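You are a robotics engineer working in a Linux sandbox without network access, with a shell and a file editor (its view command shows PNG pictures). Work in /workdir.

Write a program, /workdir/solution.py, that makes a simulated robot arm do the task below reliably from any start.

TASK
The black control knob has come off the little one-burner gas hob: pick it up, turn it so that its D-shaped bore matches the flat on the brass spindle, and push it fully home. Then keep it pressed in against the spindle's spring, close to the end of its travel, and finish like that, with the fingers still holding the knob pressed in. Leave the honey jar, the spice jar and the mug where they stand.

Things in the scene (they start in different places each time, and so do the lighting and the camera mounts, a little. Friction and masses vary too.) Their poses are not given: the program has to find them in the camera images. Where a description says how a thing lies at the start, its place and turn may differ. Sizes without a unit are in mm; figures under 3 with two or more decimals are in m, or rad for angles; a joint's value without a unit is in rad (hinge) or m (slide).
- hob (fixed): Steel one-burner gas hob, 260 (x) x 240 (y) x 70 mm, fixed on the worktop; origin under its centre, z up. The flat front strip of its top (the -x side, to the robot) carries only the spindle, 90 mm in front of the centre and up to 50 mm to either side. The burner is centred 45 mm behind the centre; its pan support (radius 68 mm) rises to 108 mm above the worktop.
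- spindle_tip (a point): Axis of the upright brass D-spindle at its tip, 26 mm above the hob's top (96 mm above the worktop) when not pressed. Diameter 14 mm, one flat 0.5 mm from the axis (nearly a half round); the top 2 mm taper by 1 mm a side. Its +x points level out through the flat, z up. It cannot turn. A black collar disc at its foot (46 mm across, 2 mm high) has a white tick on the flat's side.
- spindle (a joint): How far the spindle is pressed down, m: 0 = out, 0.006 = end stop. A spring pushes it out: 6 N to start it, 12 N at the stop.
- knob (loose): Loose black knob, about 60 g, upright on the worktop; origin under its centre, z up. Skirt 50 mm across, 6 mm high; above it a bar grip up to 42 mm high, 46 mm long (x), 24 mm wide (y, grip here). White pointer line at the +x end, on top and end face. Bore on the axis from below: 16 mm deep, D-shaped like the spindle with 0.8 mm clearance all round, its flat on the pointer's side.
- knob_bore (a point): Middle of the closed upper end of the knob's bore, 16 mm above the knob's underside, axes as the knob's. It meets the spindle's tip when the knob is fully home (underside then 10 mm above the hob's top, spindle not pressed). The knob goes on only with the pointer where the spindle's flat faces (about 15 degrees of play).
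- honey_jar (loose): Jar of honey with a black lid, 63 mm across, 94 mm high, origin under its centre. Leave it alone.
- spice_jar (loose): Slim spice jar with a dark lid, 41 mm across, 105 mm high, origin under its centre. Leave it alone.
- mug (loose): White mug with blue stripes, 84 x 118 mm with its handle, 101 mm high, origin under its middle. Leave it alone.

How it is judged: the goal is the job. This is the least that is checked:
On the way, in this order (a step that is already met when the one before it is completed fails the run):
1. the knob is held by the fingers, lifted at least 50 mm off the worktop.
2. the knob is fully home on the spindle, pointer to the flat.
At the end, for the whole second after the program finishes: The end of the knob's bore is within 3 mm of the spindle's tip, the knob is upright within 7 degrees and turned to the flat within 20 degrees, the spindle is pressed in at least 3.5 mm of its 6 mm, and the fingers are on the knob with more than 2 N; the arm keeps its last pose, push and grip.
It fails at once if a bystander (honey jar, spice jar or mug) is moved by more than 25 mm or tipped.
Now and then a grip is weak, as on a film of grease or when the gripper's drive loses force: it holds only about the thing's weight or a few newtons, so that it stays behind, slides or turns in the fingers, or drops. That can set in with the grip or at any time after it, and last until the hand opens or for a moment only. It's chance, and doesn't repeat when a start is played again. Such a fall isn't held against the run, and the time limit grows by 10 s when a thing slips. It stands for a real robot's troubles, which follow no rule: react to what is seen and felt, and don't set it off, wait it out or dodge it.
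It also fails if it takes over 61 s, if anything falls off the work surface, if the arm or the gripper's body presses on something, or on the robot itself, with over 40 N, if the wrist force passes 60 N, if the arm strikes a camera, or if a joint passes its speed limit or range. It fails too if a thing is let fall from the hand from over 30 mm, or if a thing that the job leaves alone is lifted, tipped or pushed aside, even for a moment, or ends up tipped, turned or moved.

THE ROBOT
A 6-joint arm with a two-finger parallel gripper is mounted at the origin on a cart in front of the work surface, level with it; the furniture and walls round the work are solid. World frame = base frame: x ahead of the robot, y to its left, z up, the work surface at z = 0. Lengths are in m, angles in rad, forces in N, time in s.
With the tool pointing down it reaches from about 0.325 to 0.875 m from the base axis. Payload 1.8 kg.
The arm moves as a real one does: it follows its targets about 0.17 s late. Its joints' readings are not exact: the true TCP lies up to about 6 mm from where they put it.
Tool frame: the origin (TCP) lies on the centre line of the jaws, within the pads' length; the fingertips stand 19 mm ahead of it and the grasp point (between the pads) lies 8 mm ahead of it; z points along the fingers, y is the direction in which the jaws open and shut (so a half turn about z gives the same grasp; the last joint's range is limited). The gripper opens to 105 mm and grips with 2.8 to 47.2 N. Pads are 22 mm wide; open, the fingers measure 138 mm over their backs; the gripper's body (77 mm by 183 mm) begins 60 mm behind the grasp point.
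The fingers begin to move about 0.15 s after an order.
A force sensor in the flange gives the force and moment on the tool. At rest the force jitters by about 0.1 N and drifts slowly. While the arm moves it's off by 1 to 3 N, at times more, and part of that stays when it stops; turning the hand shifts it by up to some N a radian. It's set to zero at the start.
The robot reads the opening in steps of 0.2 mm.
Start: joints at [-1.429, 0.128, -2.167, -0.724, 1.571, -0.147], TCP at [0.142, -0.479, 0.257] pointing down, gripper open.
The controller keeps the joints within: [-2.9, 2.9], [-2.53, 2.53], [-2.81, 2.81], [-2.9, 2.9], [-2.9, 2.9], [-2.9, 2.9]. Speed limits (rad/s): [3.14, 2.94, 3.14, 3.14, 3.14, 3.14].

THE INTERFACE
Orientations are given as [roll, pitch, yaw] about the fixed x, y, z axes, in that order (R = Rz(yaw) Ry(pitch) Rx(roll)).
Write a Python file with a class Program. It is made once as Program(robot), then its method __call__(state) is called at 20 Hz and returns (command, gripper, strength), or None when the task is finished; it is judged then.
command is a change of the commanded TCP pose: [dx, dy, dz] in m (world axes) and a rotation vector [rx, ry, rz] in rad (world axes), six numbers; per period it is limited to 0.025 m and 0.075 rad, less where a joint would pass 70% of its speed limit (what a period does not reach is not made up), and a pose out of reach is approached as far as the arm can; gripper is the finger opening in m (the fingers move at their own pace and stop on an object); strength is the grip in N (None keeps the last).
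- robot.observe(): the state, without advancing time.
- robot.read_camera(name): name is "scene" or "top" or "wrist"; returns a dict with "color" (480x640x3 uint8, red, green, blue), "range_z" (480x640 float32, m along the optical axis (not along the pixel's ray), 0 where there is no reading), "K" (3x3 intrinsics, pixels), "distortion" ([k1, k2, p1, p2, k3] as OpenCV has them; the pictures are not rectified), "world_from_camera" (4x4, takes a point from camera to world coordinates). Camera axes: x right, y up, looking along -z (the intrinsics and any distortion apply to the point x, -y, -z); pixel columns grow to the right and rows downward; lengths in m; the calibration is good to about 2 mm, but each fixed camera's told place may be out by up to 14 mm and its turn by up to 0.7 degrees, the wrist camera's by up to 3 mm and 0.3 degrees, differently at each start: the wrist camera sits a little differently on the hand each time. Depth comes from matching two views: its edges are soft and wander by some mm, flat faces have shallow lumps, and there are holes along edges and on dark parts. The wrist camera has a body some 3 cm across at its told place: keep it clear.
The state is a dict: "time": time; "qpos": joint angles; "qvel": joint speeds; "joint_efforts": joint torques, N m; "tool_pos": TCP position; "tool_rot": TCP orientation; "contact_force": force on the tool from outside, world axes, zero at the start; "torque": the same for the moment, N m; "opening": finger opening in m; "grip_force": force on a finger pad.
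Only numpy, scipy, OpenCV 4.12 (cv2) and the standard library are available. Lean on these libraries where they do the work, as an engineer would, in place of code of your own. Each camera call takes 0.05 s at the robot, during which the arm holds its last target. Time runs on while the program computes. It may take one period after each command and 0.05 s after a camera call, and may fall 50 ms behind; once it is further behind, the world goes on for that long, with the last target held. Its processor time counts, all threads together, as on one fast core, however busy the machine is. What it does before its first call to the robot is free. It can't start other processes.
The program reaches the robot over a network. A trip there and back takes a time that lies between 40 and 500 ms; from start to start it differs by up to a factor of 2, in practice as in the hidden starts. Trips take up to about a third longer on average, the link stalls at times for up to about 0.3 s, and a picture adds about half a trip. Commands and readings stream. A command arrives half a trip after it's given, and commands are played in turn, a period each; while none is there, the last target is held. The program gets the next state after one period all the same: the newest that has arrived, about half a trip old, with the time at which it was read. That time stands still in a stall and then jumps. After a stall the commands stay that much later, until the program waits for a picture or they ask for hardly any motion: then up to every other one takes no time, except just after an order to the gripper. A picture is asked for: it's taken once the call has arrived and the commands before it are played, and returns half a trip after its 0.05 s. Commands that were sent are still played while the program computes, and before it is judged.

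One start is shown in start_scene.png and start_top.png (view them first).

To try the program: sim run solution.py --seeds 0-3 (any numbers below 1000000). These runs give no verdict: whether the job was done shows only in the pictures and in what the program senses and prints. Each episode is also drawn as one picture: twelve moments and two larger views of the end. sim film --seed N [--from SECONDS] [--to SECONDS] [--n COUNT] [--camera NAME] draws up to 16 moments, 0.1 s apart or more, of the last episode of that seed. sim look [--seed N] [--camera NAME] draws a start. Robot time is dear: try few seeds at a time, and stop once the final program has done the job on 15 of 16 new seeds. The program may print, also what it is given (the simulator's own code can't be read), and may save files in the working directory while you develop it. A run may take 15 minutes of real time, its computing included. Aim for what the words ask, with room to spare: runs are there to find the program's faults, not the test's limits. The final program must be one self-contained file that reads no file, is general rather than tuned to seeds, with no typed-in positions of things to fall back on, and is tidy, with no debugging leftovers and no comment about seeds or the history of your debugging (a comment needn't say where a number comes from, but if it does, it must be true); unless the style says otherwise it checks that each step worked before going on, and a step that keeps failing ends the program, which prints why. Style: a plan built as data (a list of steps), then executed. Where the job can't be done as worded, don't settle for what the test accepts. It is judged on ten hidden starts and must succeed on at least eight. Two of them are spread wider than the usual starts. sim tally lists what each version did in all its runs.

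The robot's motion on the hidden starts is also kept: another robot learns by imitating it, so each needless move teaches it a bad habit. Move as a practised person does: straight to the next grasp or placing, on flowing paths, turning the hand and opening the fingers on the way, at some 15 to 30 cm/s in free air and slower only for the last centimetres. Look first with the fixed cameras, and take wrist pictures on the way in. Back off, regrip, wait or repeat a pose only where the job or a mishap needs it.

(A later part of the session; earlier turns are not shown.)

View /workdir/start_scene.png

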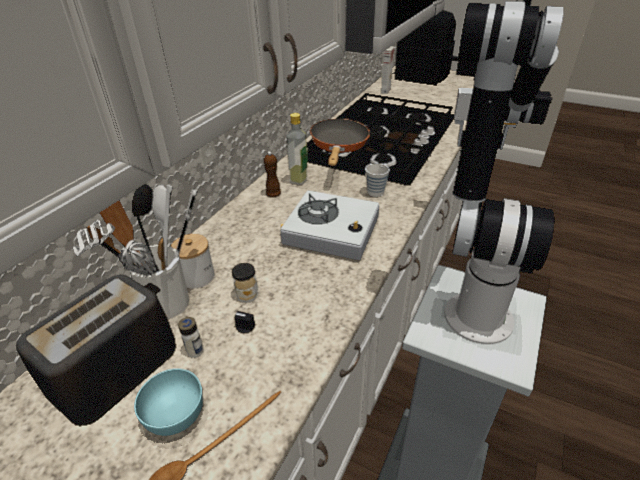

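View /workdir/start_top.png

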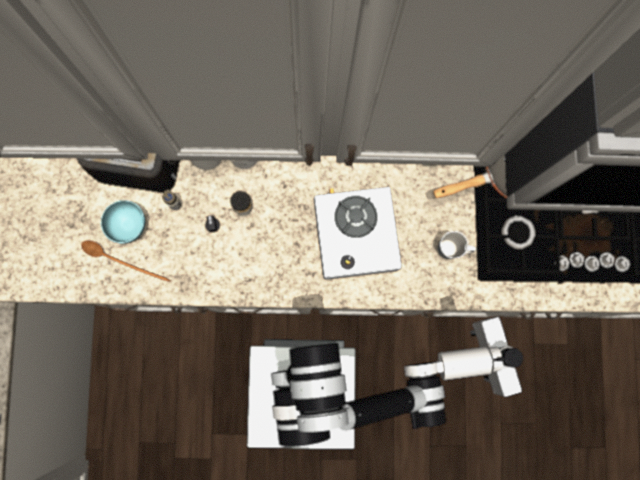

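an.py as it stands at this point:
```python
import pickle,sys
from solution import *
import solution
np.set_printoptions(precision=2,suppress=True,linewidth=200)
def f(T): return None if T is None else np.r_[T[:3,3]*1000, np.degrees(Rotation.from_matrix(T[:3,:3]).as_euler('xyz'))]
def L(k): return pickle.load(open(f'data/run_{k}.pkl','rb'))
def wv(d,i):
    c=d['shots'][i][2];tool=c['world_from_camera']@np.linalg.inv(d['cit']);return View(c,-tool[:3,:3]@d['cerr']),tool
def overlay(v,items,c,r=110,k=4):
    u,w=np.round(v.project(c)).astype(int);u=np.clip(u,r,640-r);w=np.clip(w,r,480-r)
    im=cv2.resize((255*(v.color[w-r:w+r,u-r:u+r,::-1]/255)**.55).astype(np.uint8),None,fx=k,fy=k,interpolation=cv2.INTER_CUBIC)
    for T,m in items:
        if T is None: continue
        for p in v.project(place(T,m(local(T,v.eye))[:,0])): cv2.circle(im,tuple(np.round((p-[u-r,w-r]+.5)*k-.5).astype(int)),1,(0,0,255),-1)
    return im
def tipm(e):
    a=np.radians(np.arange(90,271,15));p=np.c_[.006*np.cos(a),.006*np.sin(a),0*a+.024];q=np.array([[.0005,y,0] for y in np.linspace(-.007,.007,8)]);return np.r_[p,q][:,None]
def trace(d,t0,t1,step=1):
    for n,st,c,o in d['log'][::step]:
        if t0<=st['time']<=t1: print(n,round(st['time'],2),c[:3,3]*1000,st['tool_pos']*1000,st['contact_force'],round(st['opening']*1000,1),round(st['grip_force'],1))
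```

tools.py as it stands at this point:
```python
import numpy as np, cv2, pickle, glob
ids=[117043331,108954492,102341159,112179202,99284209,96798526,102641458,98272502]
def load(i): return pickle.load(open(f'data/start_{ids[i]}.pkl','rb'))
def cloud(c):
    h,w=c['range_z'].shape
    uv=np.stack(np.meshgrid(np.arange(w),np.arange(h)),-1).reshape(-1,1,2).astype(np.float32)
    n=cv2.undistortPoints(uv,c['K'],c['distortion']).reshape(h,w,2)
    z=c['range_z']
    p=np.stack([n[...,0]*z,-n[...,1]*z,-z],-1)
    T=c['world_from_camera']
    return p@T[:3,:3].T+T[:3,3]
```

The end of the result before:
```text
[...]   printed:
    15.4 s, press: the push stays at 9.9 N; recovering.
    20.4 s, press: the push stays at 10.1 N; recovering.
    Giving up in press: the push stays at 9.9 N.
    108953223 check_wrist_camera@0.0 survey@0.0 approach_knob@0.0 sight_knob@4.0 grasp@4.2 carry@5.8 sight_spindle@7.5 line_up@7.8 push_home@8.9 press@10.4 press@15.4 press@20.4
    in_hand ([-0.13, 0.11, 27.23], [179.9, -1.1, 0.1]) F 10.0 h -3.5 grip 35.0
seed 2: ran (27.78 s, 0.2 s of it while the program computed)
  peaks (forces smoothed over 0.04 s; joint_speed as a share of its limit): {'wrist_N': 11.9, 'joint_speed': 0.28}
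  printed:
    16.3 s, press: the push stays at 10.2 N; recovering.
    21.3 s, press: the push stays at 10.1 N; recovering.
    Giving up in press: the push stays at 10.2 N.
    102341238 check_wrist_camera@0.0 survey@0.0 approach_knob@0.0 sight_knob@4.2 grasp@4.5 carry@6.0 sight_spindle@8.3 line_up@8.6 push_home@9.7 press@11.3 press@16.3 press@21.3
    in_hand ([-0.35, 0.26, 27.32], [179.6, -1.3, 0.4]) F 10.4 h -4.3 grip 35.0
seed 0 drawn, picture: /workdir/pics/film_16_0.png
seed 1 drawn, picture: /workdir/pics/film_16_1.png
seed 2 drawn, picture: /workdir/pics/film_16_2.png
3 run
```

```bash
cd /workdir; cat >> an.py <<'E'
def ktrace(d,t0,t1,step=1):
    e=d['ev'][-1];inv=np.linalg.inv
    for n,st,c,o in d['log'][::step]:
        if t0<=st['time']<=t1:
            g=lambda T:(inv(e[3])@T@inv(e[4]))[:3,3]*1000-[0,0,8]
            print(n[:5],round(st['time'],2),g(c),g(tool_pose(st)),st['contact_force']-e[5],round(st['qpos'][2]*1000,1),round(st['opening']*1000,1),round(st['grip_force'],1))
E
python3 -c "
from an import *
d=L(108953223);ktrace(d,8.5,12.2);ktrace(d,12.2,30,20)
print();d=L(102341238);ktrace(d,9.5,12.8,2);ktrace(d,12.8,30,40)
"
```

View /workdir/pics/film_16_1.png

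```text
line_ 8.53 [-0. -0. 21.] [-11.64  12.65  24.25] [-0.03  0.03 -0.59] -2439.5 23.9 35.0
line_ 8.57 [-0. -0. 21.] [-10.53   9.07  22.25] [ 0.39 -0.13 -0.54] -2439.5 23.9 35.0
line_ 8.62 [-0. -0. 21.] [-9.06  6.2  21.16] [ 0.24  0.3  -0.24] -2438.3 23.9 35.0
line_ 8.68 [-0. -0. 21.] [-6.63  3.88 21.11] [-0.19 -0.07 -0.43] -2435.3 23.9 35.0
line_ 8.72 [-0. -0. 21.] [-4.27  2.02 21.29] [ 0.37  0.07 -0.22] -2432.1 23.9 35.0
line_ 8.78 [-0. -0. 21.] [-2.56  0.69 21.42] [ 0.21  0.01 -0.31] -2429.6 23.9 35.0
line_ 8.82 [-0. -0. 21.] [-1.54 -0.09 21.49] [ 0.   -0.26  0.16] -2428.1 23.9 35.0
line_ 8.88 [-0. -0. 21.] [-0.94 -0.45 21.58] [-0.1   0.01  0.3 ] -2427.1 23.9 35.0
push_ 8.93 [-0.  -0.  20.7] [-0.55 -0.57 21.73] [-0.48  0.18  0.07] -2426.5 23.9 35.0
push_ 8.97 [-0.   0.  20.1] [-0.3  -0.57 21.87] [-0.45  0.27 -0.14] -2426.1 23.9 35.0
push_ 9.03 [ 0.   0.  19.2] [-0.11 -0.56 21.97] [ 0.04  0.16 -0.1 ] -2425.8 23.9 35.0
push_ 9.07 [-0. -0. 18.] [ 0.03 -0.54 22.05] [-0.26  0.01  0.02] -2425.5 23.9 35.0
push_ 9.12 [-0.   -0.   16.75] [ 0.11 -0.51 22.1 ] [-0.4   0.39 -0.06] -2425.4 23.9 35.0
push_ 9.18 [-0.   0.  15.5] [ 0.33 -0.49 22.27] [0.22 0.07 0.14] -2425.4 23.9 35.0
push_ 9.22 [ 0.    0.   14.25] [ 0.76 -0.43 22.39] [0.38 0.29 0.33] -2425.3 23.9 35.0
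push_ 9.28 [-0.  0. 13.] [ 1.01 -0.42 22.1 ] [-0.15  0.43  0.08] -2425.4 23.9 35.0
push_ 9.32 [-0.   -0.   11.75] [ 1.14 -0.39 21.49] [-0.28  0.36  0.4 ] -2425.4 23.9 35.0
push_ 9.38 [ 0.   -0.   11.12] [ 1.2  -0.37 20.6 ] [-0.31 -0.61  0.35] -2425.3 23.9 35.0
push_ 9.43 [-0.   -0.   10.81] [ 1.18 -0.39 19.45] [-0.22  0.35  0.03] -2425.4 23.9 35.0
push_ 9.47 [-0.   -0.   10.66] [ 1.14 -0.4  18.19] [ 0.1  -0.08  0.35] -2425.3 23.9 35.0
push_ 9.53 [-0.    0.   10.58] [ 1.04 -0.4  16.84] [-0.16 -0.02  0.14] -2425.4 23.9 35.0
push_ 9.57 [-0.   -0.   10.54] [ 0.99 -0.41 15.52] [0.16 0.48 0.88] -2425.3 23.9 35.0
push_ 9.62 [-0.   -0.   10.52] [ 0.82 -0.38 14.2 ] [-1.06  1.34  1.33] -2425.4 23.9 35.0
push_ 9.68 [-0.   -0.    9.27] [ 0.62 -0.41 13.  ] [-0.77  1.72  0.51] -2425.4 23.9 35.0
push_ 9.72 [-0.   -0.    8.02] [ 0.58 -0.42 12.21] [-0.73  1.31  0.64] -2425.4 23.9 35.0
push_ 9.78 [-0.    0.    6.77] [ 0.57 -0.41 11.77] [-1.55  1.87  1.11] -2425.4 23.9 35.0
push_ 9.82 [0.   0.   5.52] [ 0.57 -0.4  11.59] [-2.02  1.97  1.07] -2425.4 23.9 35.0
push_ 9.88 [-0.   -0.    4.27] [ 0.62 -0.39 11.58] [-2.54  2.34  1.24] -2425.4 23.9 35.0
push_ 9.93 [-0.    0.    3.02] [ 0.67 -0.38 11.56] [-3.76  2.48  1.63] -2425.5 23.9 35.0
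push_ 9.97 [-0.    0.    1.77] [ 0.77 -0.35 11.32] [-4.77  3.54  1.92] -2425.5 23.9 35.0
push_ 10.03 [-0.   -0.    0.52] [ 0.75 -0.32 10.61] [-4.87  3.51  2.05] -2425.6 23.9 35.0
push_ 10.07 [-0.    0.   -0.73] [ 0.7  -0.35  9.53] [-3.88  3.24  2.04] -2425.5 23.9 35.0
push_ 10.12 [-0.   -0.   -1.98] [ 0.64 -0.37  8.3 ] [-3.25  3.19  2.17] -2425.5 23.9 35.0
push_ 10.18 [-0.   -0.   -2.99] [ 0.57 -0.37  7.  ] [-2.42  2.96  1.74] -2425.5 23.9 35.0
push_ 10.22 [-0.  -0.  -3.5] [ 0.54 -0.39  5.7 ] [-1.64  2.31  1.13] -2425.4 23.9 35.0
push_ 10.28 [-0.    0.   -3.75] [ 0.47 -0.41  4.37] [-0.92  1.6   0.67] -2425.4 23.9 35.0
push_ 10.32 [-0.    0.   -3.87] [ 0.37 -0.44  3.01] [-0.22  1.09  0.98] -2425.3 23.9 35.0
push_ 10.38 [-0.   -0.   -3.94] [ 0.28 -0.48  1.69] [0.17 0.65 0.47] -2425.3 23.9 35.0
press 10.43 [-0.   -0.   -4.42] [ 0.27 -0.49  0.51] [-1.68  0.59  5.9 ] -2425.2 23.9 35.0
press 10.47 [-0.    0.   -4.61] [ 0.36 -0.46 -0.43] [-2.22  1.21  7.01] -2425.3 23.9 35.0
press 10.53 [-0.   -0.   -4.71] [ 0.35 -0.46 -1.26] [-1.98  1.05  7.73] -2425.2 23.9 35.0
press 10.57 [ 0.   -0.   -4.78] [ 0.34 -0.47 -1.84] [-2.01  1.15  8.18] -2425.2 23.9 35.0
press 10.62 [-0.    0.   -4.85] [ 0.33 -0.46 -2.19] [-1.82  1.11  8.32] -2425.2 23.9 35.0
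press 10.68 [-0.   -0.   -4.89] [ 0.36 -0.45 -2.39] [-2.58  1.22  8.76] -2425.2 23.9 35.0
press 10.72 [-0.   -0.   -4.96] [ 0.35 -0.44 -2.6 ] [-2.78  1.1   8.65] -2425.2 23.9 35.0
press 10.78 [ 0.    0.   -5.02] [ 0.36 -0.46 -2.81] [-2.8   1.21  8.99] -2425.2 23.9 35.0
press 10.82 [-0.    0.   -5.06] [ 0.36 -0.46 -2.99] [-3.02  1.42  9.26] -2425.2 23.9 35.0
press 10.88 [-0.    0.   -5.06] [ 0.35 -0.46 -3.14] [-2.74  1.43  9.44] -2425.2 23.9 35.0
press 10.93 [-0.    0.   -5.06] [ 0.33 -0.46 -3.26] [-2.7   1.18  9.67] -2425.2 23.9 35.0
press 10.97 [-0.    0.   -5.06] [ 0.34 -0.45 -3.31] [-2.64  1.26 10.12] -2425.2 23.9 35.0
press 11.03 [-0.    0.   -5.06] [ 0.35 -0.46 -3.35] [-2.58  1.51  9.8 ] -2425.2 23.9 35.0
press 11.07 [-0.    0.   -5.06] [ 0.35 -0.45 -3.42] [-2.8   1.21  9.77] -2425.2 23.9 35.0
press 11.12 [-0.    0.   -5.06] [ 0.35 -0.45 -3.45] [-2.66  1.43  9.83] -2425.2 23.9 35.0
press 11.18 [-0.    0.   -5.06] [ 0.34 -0.47 -3.51] [-2.75  1.28  9.78] -2425.2 23.9 35.0
press 11.22 [-0.    0.   -5.06] [ 0.35 -0.45 -3.5 ] [-2.93  1.13  9.79] -2425.2 23.9 35.0
press 11.28 [-0.    0.   -5.06] [ 0.35 -0.45 -3.52] [-3.06  1.45  9.78] -2425.2 23.9 35.0
press 11.32 [-0.    0.   -5.06] [ 0.33 -0.45 -3.54] [-2.53  1.08  9.87] -2425.2 23.9 35.0
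press 11.38 [-0.    0.   -5.06] [ 0.34 -0.45 -3.53] [-2.43  1.36  9.95] -2425.2 23.9 35.0
press 11.43 [-0.    0.   -5.06] [ 0.36 -0.46 -3.51] [-2.57  1.55  9.78] -2425.2 23.9 35.0
press 11.47 [-0.    0.   -5.06] [ 0.34 -0.45 -3.52] [-3.07  1.11  9.86] -2425.2 23.9 35.0
press 11.53 [-0.    0.   -5.06] [ 0.35 -0.45 -3.52] [-3.08  1.49  9.7 ] -2425.2 23.9 35.0
press 11.57 [-0.    0.   -5.06] [ 0.35 -0.46 -3.52] [-2.73  1.16  9.8 ] -2425.2 23.9 35.0
press 11.62 [-0.    0.   -5.06] [ 0.35 -0.46 -3.51] [-2.93  1.28  9.63] -2425.2 23.9 35.0
press 11.68 [-0.    0.   -5.06] [ 0.33 -0.46 -3.54] [-2.62  1.12  9.98] -2425.2 23.9 35.0
press 11.72 [-0.    0.   -5.06] [ 0.35 -0.46 -3.53] [-2.94  1.26 10.01] -2425.2 23.9 35.0
press 11.78 [-0.    0.   -5.06] [ 0.36 -0.46 -3.52] [-2.7   1.5   9.86] -2425.2 23.9 35.0
press 11.82 [-0.    0.   -5.06] [ 0.35 -0.45 -3.53] [-2.82  1.11  9.74] -2425.2 23.9 35.0
press 11.88 [-0.    0.   -5.06] [ 0.34 -0.46 -3.53] [-2.77  1.32  9.8 ] -2425.2 23.9 35.0
press 11.93 [-0.    0.   -5.06] [ 0.37 -0.47 -3.5 ] [-2.94  1.28  9.95] -2425.2 23.9 35.0
press 11.97 [-0.    0.   -5.06] [ 0.34 -0.45 -3.53] [-3.13  1.37  9.72] -2425.2 23.9 35.0
press 12.03 [-0.    0.   -5.06] [ 0.35 -0.46 -3.52] [-2.82  1.17  9.75] -2425.2 23.9 35.0
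press 12.07 [-0.    0.   -5.06] [ 0.35 -0.46 -3.52] [-3.03  1.3   9.72] -2425.2 23.9 35.0
press 12.12 [-0.    0.   -5.06] [ 0.37 -0.45 -3.51] [-2.6   1.09  9.72] -2425.2 23.9 35.0
press 12.18 [-0.   -0.   -5.07] [ 0.35 -0.45 -3.52] [-3.2   1.18  9.8 ] -2425.2 23.9 35.0
press 13.12 [-0.   -0.   -5.07] [ 0.35 -0.44 -3.51] [-2.65  1.52 10.11] -2425.2 23.9 35.0
press 14.12 [-0.   -0.   -5.07] [ 0.35 -0.47 -3.52] [-2.62  1.5   9.94] -2425.2 23.9 35.0
press 15.12 [-0.  -0.  -5.1] [ 0.35 -0.46 -3.52] [-2.91  1.27 10.03] -2425.2 23.9 35.0
press 16.12 [-0.  -0.  -5.1] [ 0.35 -0.46 -3.52] [-3.04  1.45  9.88] -2425.2 23.9 35.0
press 17.12 [-0.   -0.   -5.14] [ 0.34 -0.47 -3.52] [-3.01  1.52 10.04] -2425.2 23.9 35.0
press 18.12 [-0.    0.   -5.14] [ 0.35 -0.46 -3.52] [-2.82  1.23  9.88] -2425.2 23.9 35.0
press 19.12 [-0.    0.   -5.14] [ 0.34 -0.45 -3.52] [-3.41  1.12  9.65] -2425.2 23.9 35.0
press 20.12 [-0.    0.   -5.14] [ 0.36 -0.44 -3.51] [-3.14  1.3   9.97] -2425.2 23.9 35.0
press 21.12 [-0.    0.   -5.14] [ 0.34 -0.46 -3.52] [-2.98  1.28  9.86] -2425.2 23.9 35.0
press 22.12 [-0.    0.   -5.14] [ 0.34 -0.45 -3.52] [-3.17  1.21  9.86] -2425.2 23.9 35.0
press 23.12 [-0.    0.   -5.14] [ 0.37 -0.44 -3.5 ] [-3.01  1.18 10.09] -2425.2 23.9 35.0
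press 24.12 [-0.    0.   -5.14] [ 0.33 -0.46 -3.53] [-2.83  1.01 10.21] -2425.2 23.9 35.0
press 25.12 [-0.    0.   -5.14] [ 0.36 -0.46 -3.5 ] [-3.25  1.23  9.74] -2425.2 23.9 35.0

line_ 9.54 [ 0. -0. 21.] [-3.74  1.76 22.17] [-0.1  -0.33 -0.52] -2346.3 23.9 35.0
line_ 9.64 [ 0. -0. 21.] [-0.71  0.03 21.92] [ 0.28 -0.08  0.53] -2342.4 23.9 35.0
push_ 9.74 [ 0.   0.  20.7] [ 0.16 -0.36 21.97] [0.16 0.28 0.01] -2341.3 23.9 35.0
push_ 9.84 [ 0.   0.  19.2] [ 0.38 -0.31 22.12] [-0.27  0.17  0.22] -2341.1 23.9 35.0
push_ 9.94 [ 0.    0.   16.75] [ 0.47 -0.28 22.2 ] [-0.27  0.08  0.24] -2341.0 23.9 35.0
push_ 10.04 [ 0.   -0.   14.25] [ 0.73 -0.21 22.36] [-0.44  0.71  0.44] -2341.0 23.9 35.0
push_ 10.14 [ 0.    0.   11.75] [ 0.86 -0.13 21.49] [-0.16  0.48 -0.06] -2340.9 23.9 35.0
push_ 10.24 [ 0.   -0.   10.81] [ 0.81 -0.16 19.45] [-0.27 -0.16  0.42] -2340.9 23.9 35.0
push_ 10.34 [-0.   -0.   10.58] [ 0.64 -0.22 16.79] [-0.31  0.17  0.51] -2341.0 23.9 35.0
push_ 10.44 [ 0.    0.   10.52] [ 0.5  -0.2  14.19] [-1.27  2.74  3.51] -2341.0 23.9 35.0
push_ 10.54 [-0.   -0.    8.02] [ 0.12 -0.26 12.04] [-1.08  4.33  1.1 ] -2341.0 23.9 35.0
push_ 10.64 [0.   0.   5.52] [ 0.14 -0.24 11.33] [-1.37  5.28  1.8 ] -2341.0 23.9 35.0
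push_ 10.74 [ 0.   -0.    3.02] [ 0.19 -0.2  11.24] [-2.61  6.19  1.82] -2341.1 23.9 35.0
push_ 10.84 [-0.    0.    0.52] [ 0.27 -0.14 10.39] [-3.17  6.84  2.55] -2341.1 23.9 35.0
push_ 10.94 [ 0.    0.   -1.98] [ 0.17 -0.17  8.19] [-2.17  6.96  2.38] -2341.1 23.9 35.0
push_ 11.04 [ 0.   0.  -3.5] [ 0.04 -0.21  5.61] [-0.81  6.86  2.31] -2341.0 23.9 35.0
push_ 11.14 [ 0.    0.   -3.87] [-0.07 -0.28  3.03] [-0.32  6.22  1.63] -2341.0 23.9 35.0
push_ 11.24 [-0.   -0.   -3.97] [-0.27 -0.39  0.43] [-0.47  4.87  1.94] -2341.0 23.9 35.0
press 11.34 [-0.   -0.   -4.99] [-0.24 -0.39 -1.49] [-3.08  5.75  6.92] -2340.9 23.9 35.0
press 11.44 [ 0.   0.  -5.4] [-0.24 -0.39 -2.5 ] [-3.4   5.49  8.12] -2340.9 23.9 35.0
press 11.54 [ 0.    0.   -5.57] [-0.24 -0.39 -2.84] [-4.    6.02  8.78] -2340.9 23.9 35.0
press 11.64 [ 0.    0.   -5.59] [-0.21 -0.37 -3.23] [-4.37  6.8   8.86] -2340.9 23.9 35.0
press 11.74 [ 0.    0.   -5.59] [-0.22 -0.37 -3.84] [-4.2   6.26  9.76] -2340.9 23.9 35.0
press 11.84 [ 0.    0.   -5.59] [-0.23 -0.38 -4.21] [-3.76  6.31  9.81] -2340.9 23.9 35.0
press 11.94 [ 0.    0.   -5.59] [-0.22 -0.38 -4.32] [-3.91  6.06 10.14] -2340.9 23.9 35.0
press 12.04 [ 0.    0.   -5.59] [-0.23 -0.37 -4.34] [-4.23  5.92 10.08] -2340.9 23.9 35.0
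press 12.14 [ 0.    0.   -5.59] [-0.22 -0.38 -4.32] [-4.04  6.35 10.11] -2340.9 23.9 35.0
press 12.24 [ 0.    0.   -5.59] [-0.22 -0.37 -4.33] [-4.    6.24 10.16] -2340.9 23.9 35.0
press 12.34 [ 0.    0.   -5.59] [-0.22 -0.38 -4.34] [-4.1   6.27  9.97] -2340.9 23.9 35.0
press 12.44 [-0.   0.  -5.6] [-0.21 -0.38 -4.34] [-3.95  6.2   9.95] -2340.9 23.9 35.0
press 12.54 [-0.   -0.   -5.61] [-0.22 -0.38 -4.35] [-4.23  6.39 10.36] -2340.9 23.9 35.0
press 12.64 [-0.   -0.   -5.61] [-0.23 -0.37 -4.35] [-4.32  6.01 10.39] -2340.9 23.9 35.0
press 12.74 [-0.   -0.   -5.61] [-0.21 -0.38 -4.34] [-4.14  6.47 10.1 ] -2340.9 23.9 35.0
press 13.24 [-0.   -0.   -5.61] [-0.22 -0.39 -4.35] [-4.44  6.26  9.91] -2340.9 23.9 35.0
press 15.24 [-0.   -0.   -5.61] [-0.21 -0.39 -4.34] [-4.08  6.26 10.23] -2340.9 23.9 35.0
press 17.24 [-0.   -0.   -5.61] [-0.21 -0.36 -4.32] [-4.25  6.23 10.16] -2340.9 23.9 35.0
press 19.24 [-0.   -0.   -5.61] [-0.22 -0.38 -4.35] [-4.17  6.12 10.55] -2340.9 23.9 35.0
press 21.24 [ 0.    0.   -5.63] [-0.22 -0.36 -4.34] [-4.14  6.4  10.24] -2340.9 23.9 35.0
press 23.24 [ 0.    0.   -5.66] [-0.21 -0.39 -4.33] [-4.34  6.41 10.17] -2340.9 23.9 35.0
press 25.24 [ 0.    0.   -5.66] [-0.22 -0.37 -4.34] [-3.95  6.36 10.38] -2340.9 23.9 35.0
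```

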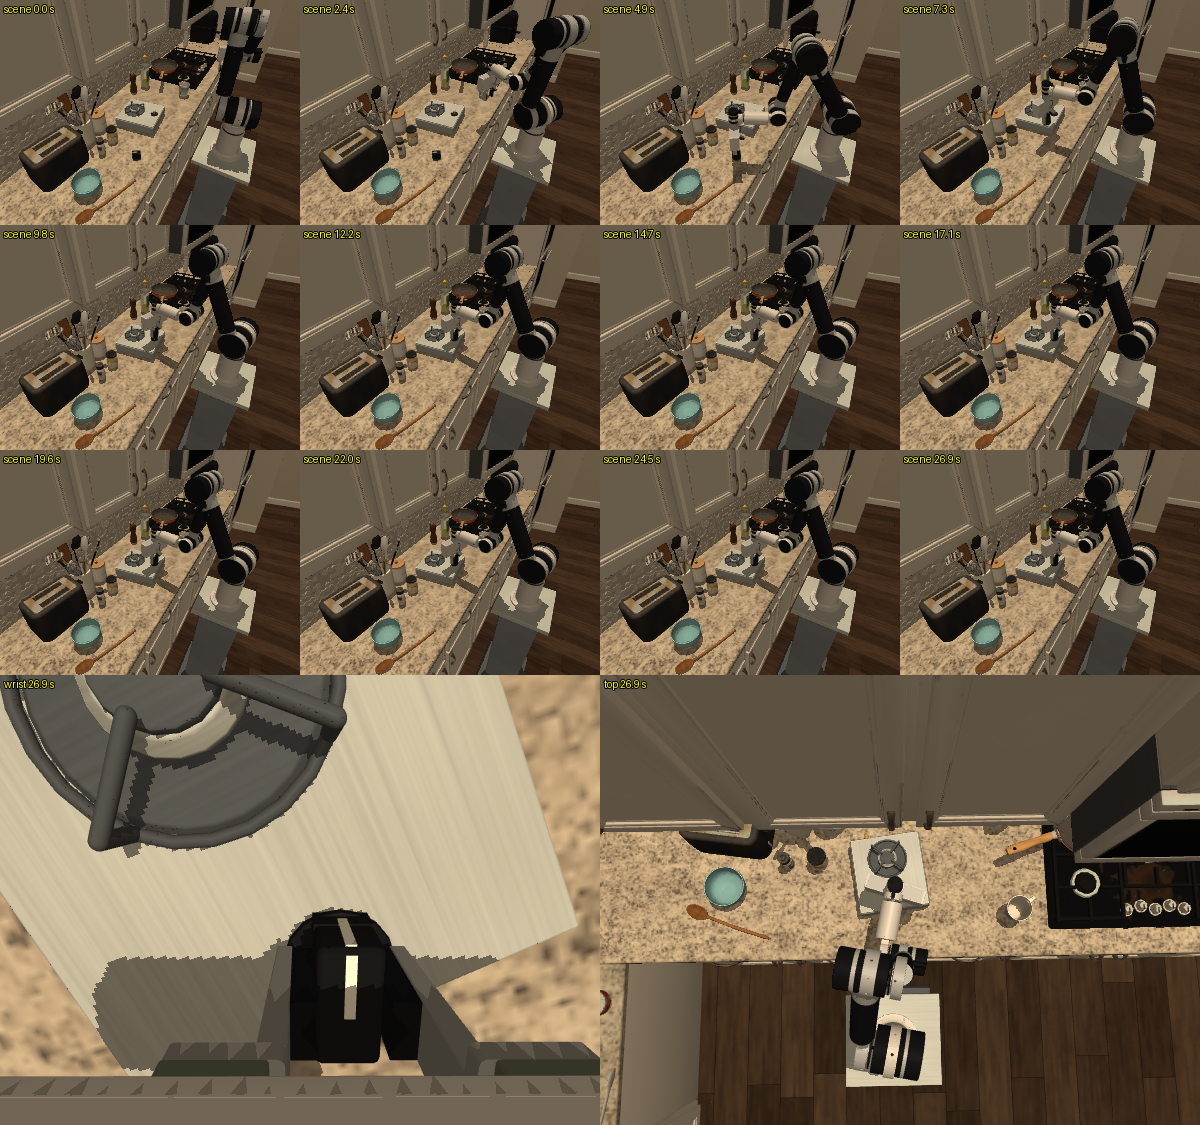

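```bash
cd /workdir; cat > t5.py <<'E'
from an import *
from tools import ids
V=[]
for key in (117046017,108953223,102341238):
    d=L(key);e=[x for x in d['ev'] if x[0]=='grasp'][0];V.append((wv(d,2)[0],e[2]))
for i,g in ((0,[.4735,.373,0]),(1,[.415,.2915,0])):
    _,S=pickle.load(open(f'data/ex_{ids[i]}.pkl','rb'))
    for j in (2,3):
        v=View(S[j][0]);V.append((v,measure_knob(v,np.array(g),.02)))
for v,K in V:
    pl=fit_level(v.around(K[:3,3],.03,.2),0,(.015,.004,.002));n=unit(np.r_[-pl[:2],1])
    R=Rotation.from_rotvec(np.cross(UP,n)).as_matrix();F=pose(K[:3,3],yaw_of(K));F[:3,:3]=R@F[:3,:3];F[2,3]=level_at(pl,K[:3,3])
    K2=measure_knob(v,K[:3,3],.01)
    ed=knob_edges(local(F,v.eye));p,fo,no=trace_edges(v,F,ed,4)
    rim=p[:,2]<.01
    def err(x,m):
        q=p[m].copy();q[:,:2]*=1+x[2]/25;return ((v.project(place(F,q+[x[0]/1e3,x[1]/1e3,0]))-fo[m])*no[m]).sum(1)
    r=optimize.least_squares(err,np.zeros(3),args=(rim,),loss='cauchy',f_scale=.4)
    G=F@pose([r.x[0]/1e3,r.x[1]/1e3,0])
    st=p[:,2]>.04;h=G@pose([0,0,.0424]);q=local(G,np.array([v.on_level(u,h[2,3]) for u in fo[st]]));ps=p[st]
    ang=np.degrees(np.arctan2(p[rim,1],p[rim,0]))
    print('rim',r.x,'stripe',[round(1e3*np.median(q[np.isclose(ps[:,0],a),0]),2) for a in POINTER[:2]],[round(1e3*np.median(q[np.isclose(ps[:,1],a),1]),2) for a in (-POINTER[2],POINTER[2])],'fit vs',f(np.linalg.inv(G)@K2))
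    print('   ',np.array([np.median(r.fun[(abs(ang)>=a)&(abs(ang)<a+15)]) if ((abs(ang)>=a)&(abs(ang)<a+15)).any() else np.nan for a in range(0,150,15)]))
E
python3 t5.py
```

```text
rim [-0.1   0.04 -0.39] stripe [np.float64(-3.73), np.float64(20.53)] [np.float64(-2.11), np.float64(2.03)] fit vs [-0.2  -0.05 -0.07 -0.02  0.45 -0.04]
    [ 0.46   nan -0.06  0.2  -0.28 -0.25 -0.06  0.01  0.11  0.06]
rim [-0.06 -0.04 -0.12] stripe [np.float64(-3.91), np.float64(20.62)] [np.float64(-2.27), np.float64(1.87)] fit vs [ 0.03  0.02  0.26  0.24  0.32 -0.03]
    [ 0.18   nan -0.29 -0.22  0.07 -0.03 -0.01  0.02  0.06 -0.16]
rim [ 0.1   0.06 -0.38] stripe [np.float64(-4.07), np.float64(20.46)] [np.float64(-2.25), np.float64(2.14)] fit vs [-0.36 -0.08 -0.03 -0.06  0.48 -0.12]
    [ 0.55   nan  0.13  0.05 -0.19 -0.27 -0.23  0.09  0.19  0.04]
rim [ 0.42  0.15 -0.39] stripe [np.float64(-3.9), np.float64(20.42)] [np.float64(-2.09), np.float64(2.05)] fit vs [-0.43 -0.16 -0.07 -0.12  0.62  0.06]
    [ 0.52   nan  0.03 -0.08 -0.12 -0.18 -0.1   0.01  0.19  0.02]
rim [ 0.72  0.16 -0.48] stripe [np.float64(-3.91), np.float64(20.48)] [np.float64(-2.14), np.float64(2.04)] fit vs [-0.71 -0.16 -0.21 -0.1   0.81 -0.06]
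    [ 0.72   nan  0.08 -0.04 -0.11 -0.25 -0.16  0.17  0.21 -0.07]
rim [-0.06 -0.04 -0.16] stripe [np.float64(-3.98), np.float64(20.48)] [np.float64(-2.16), np.float64(1.99)] fit vs [ 0.08  0.04  0.19  0.15  0.02 -0.01]
    [ 0.41   nan  0.05 -0.01 -0.23 -0.27 -0.12  0.22  0.11 -0.06]
rim [-0.05 -0.03 -0.2 ] stripe [np.float64(-4.06), np.float64(20.38)] [np.float64(-2.17), np.float64(2.03)] fit vs [0.03 0.03 0.12 0.11 0.   0.04]
    [ 0.76   nan  0.15  0.07 -0.23 -0.3  -0.13  0.08  0.22  0.04]
```

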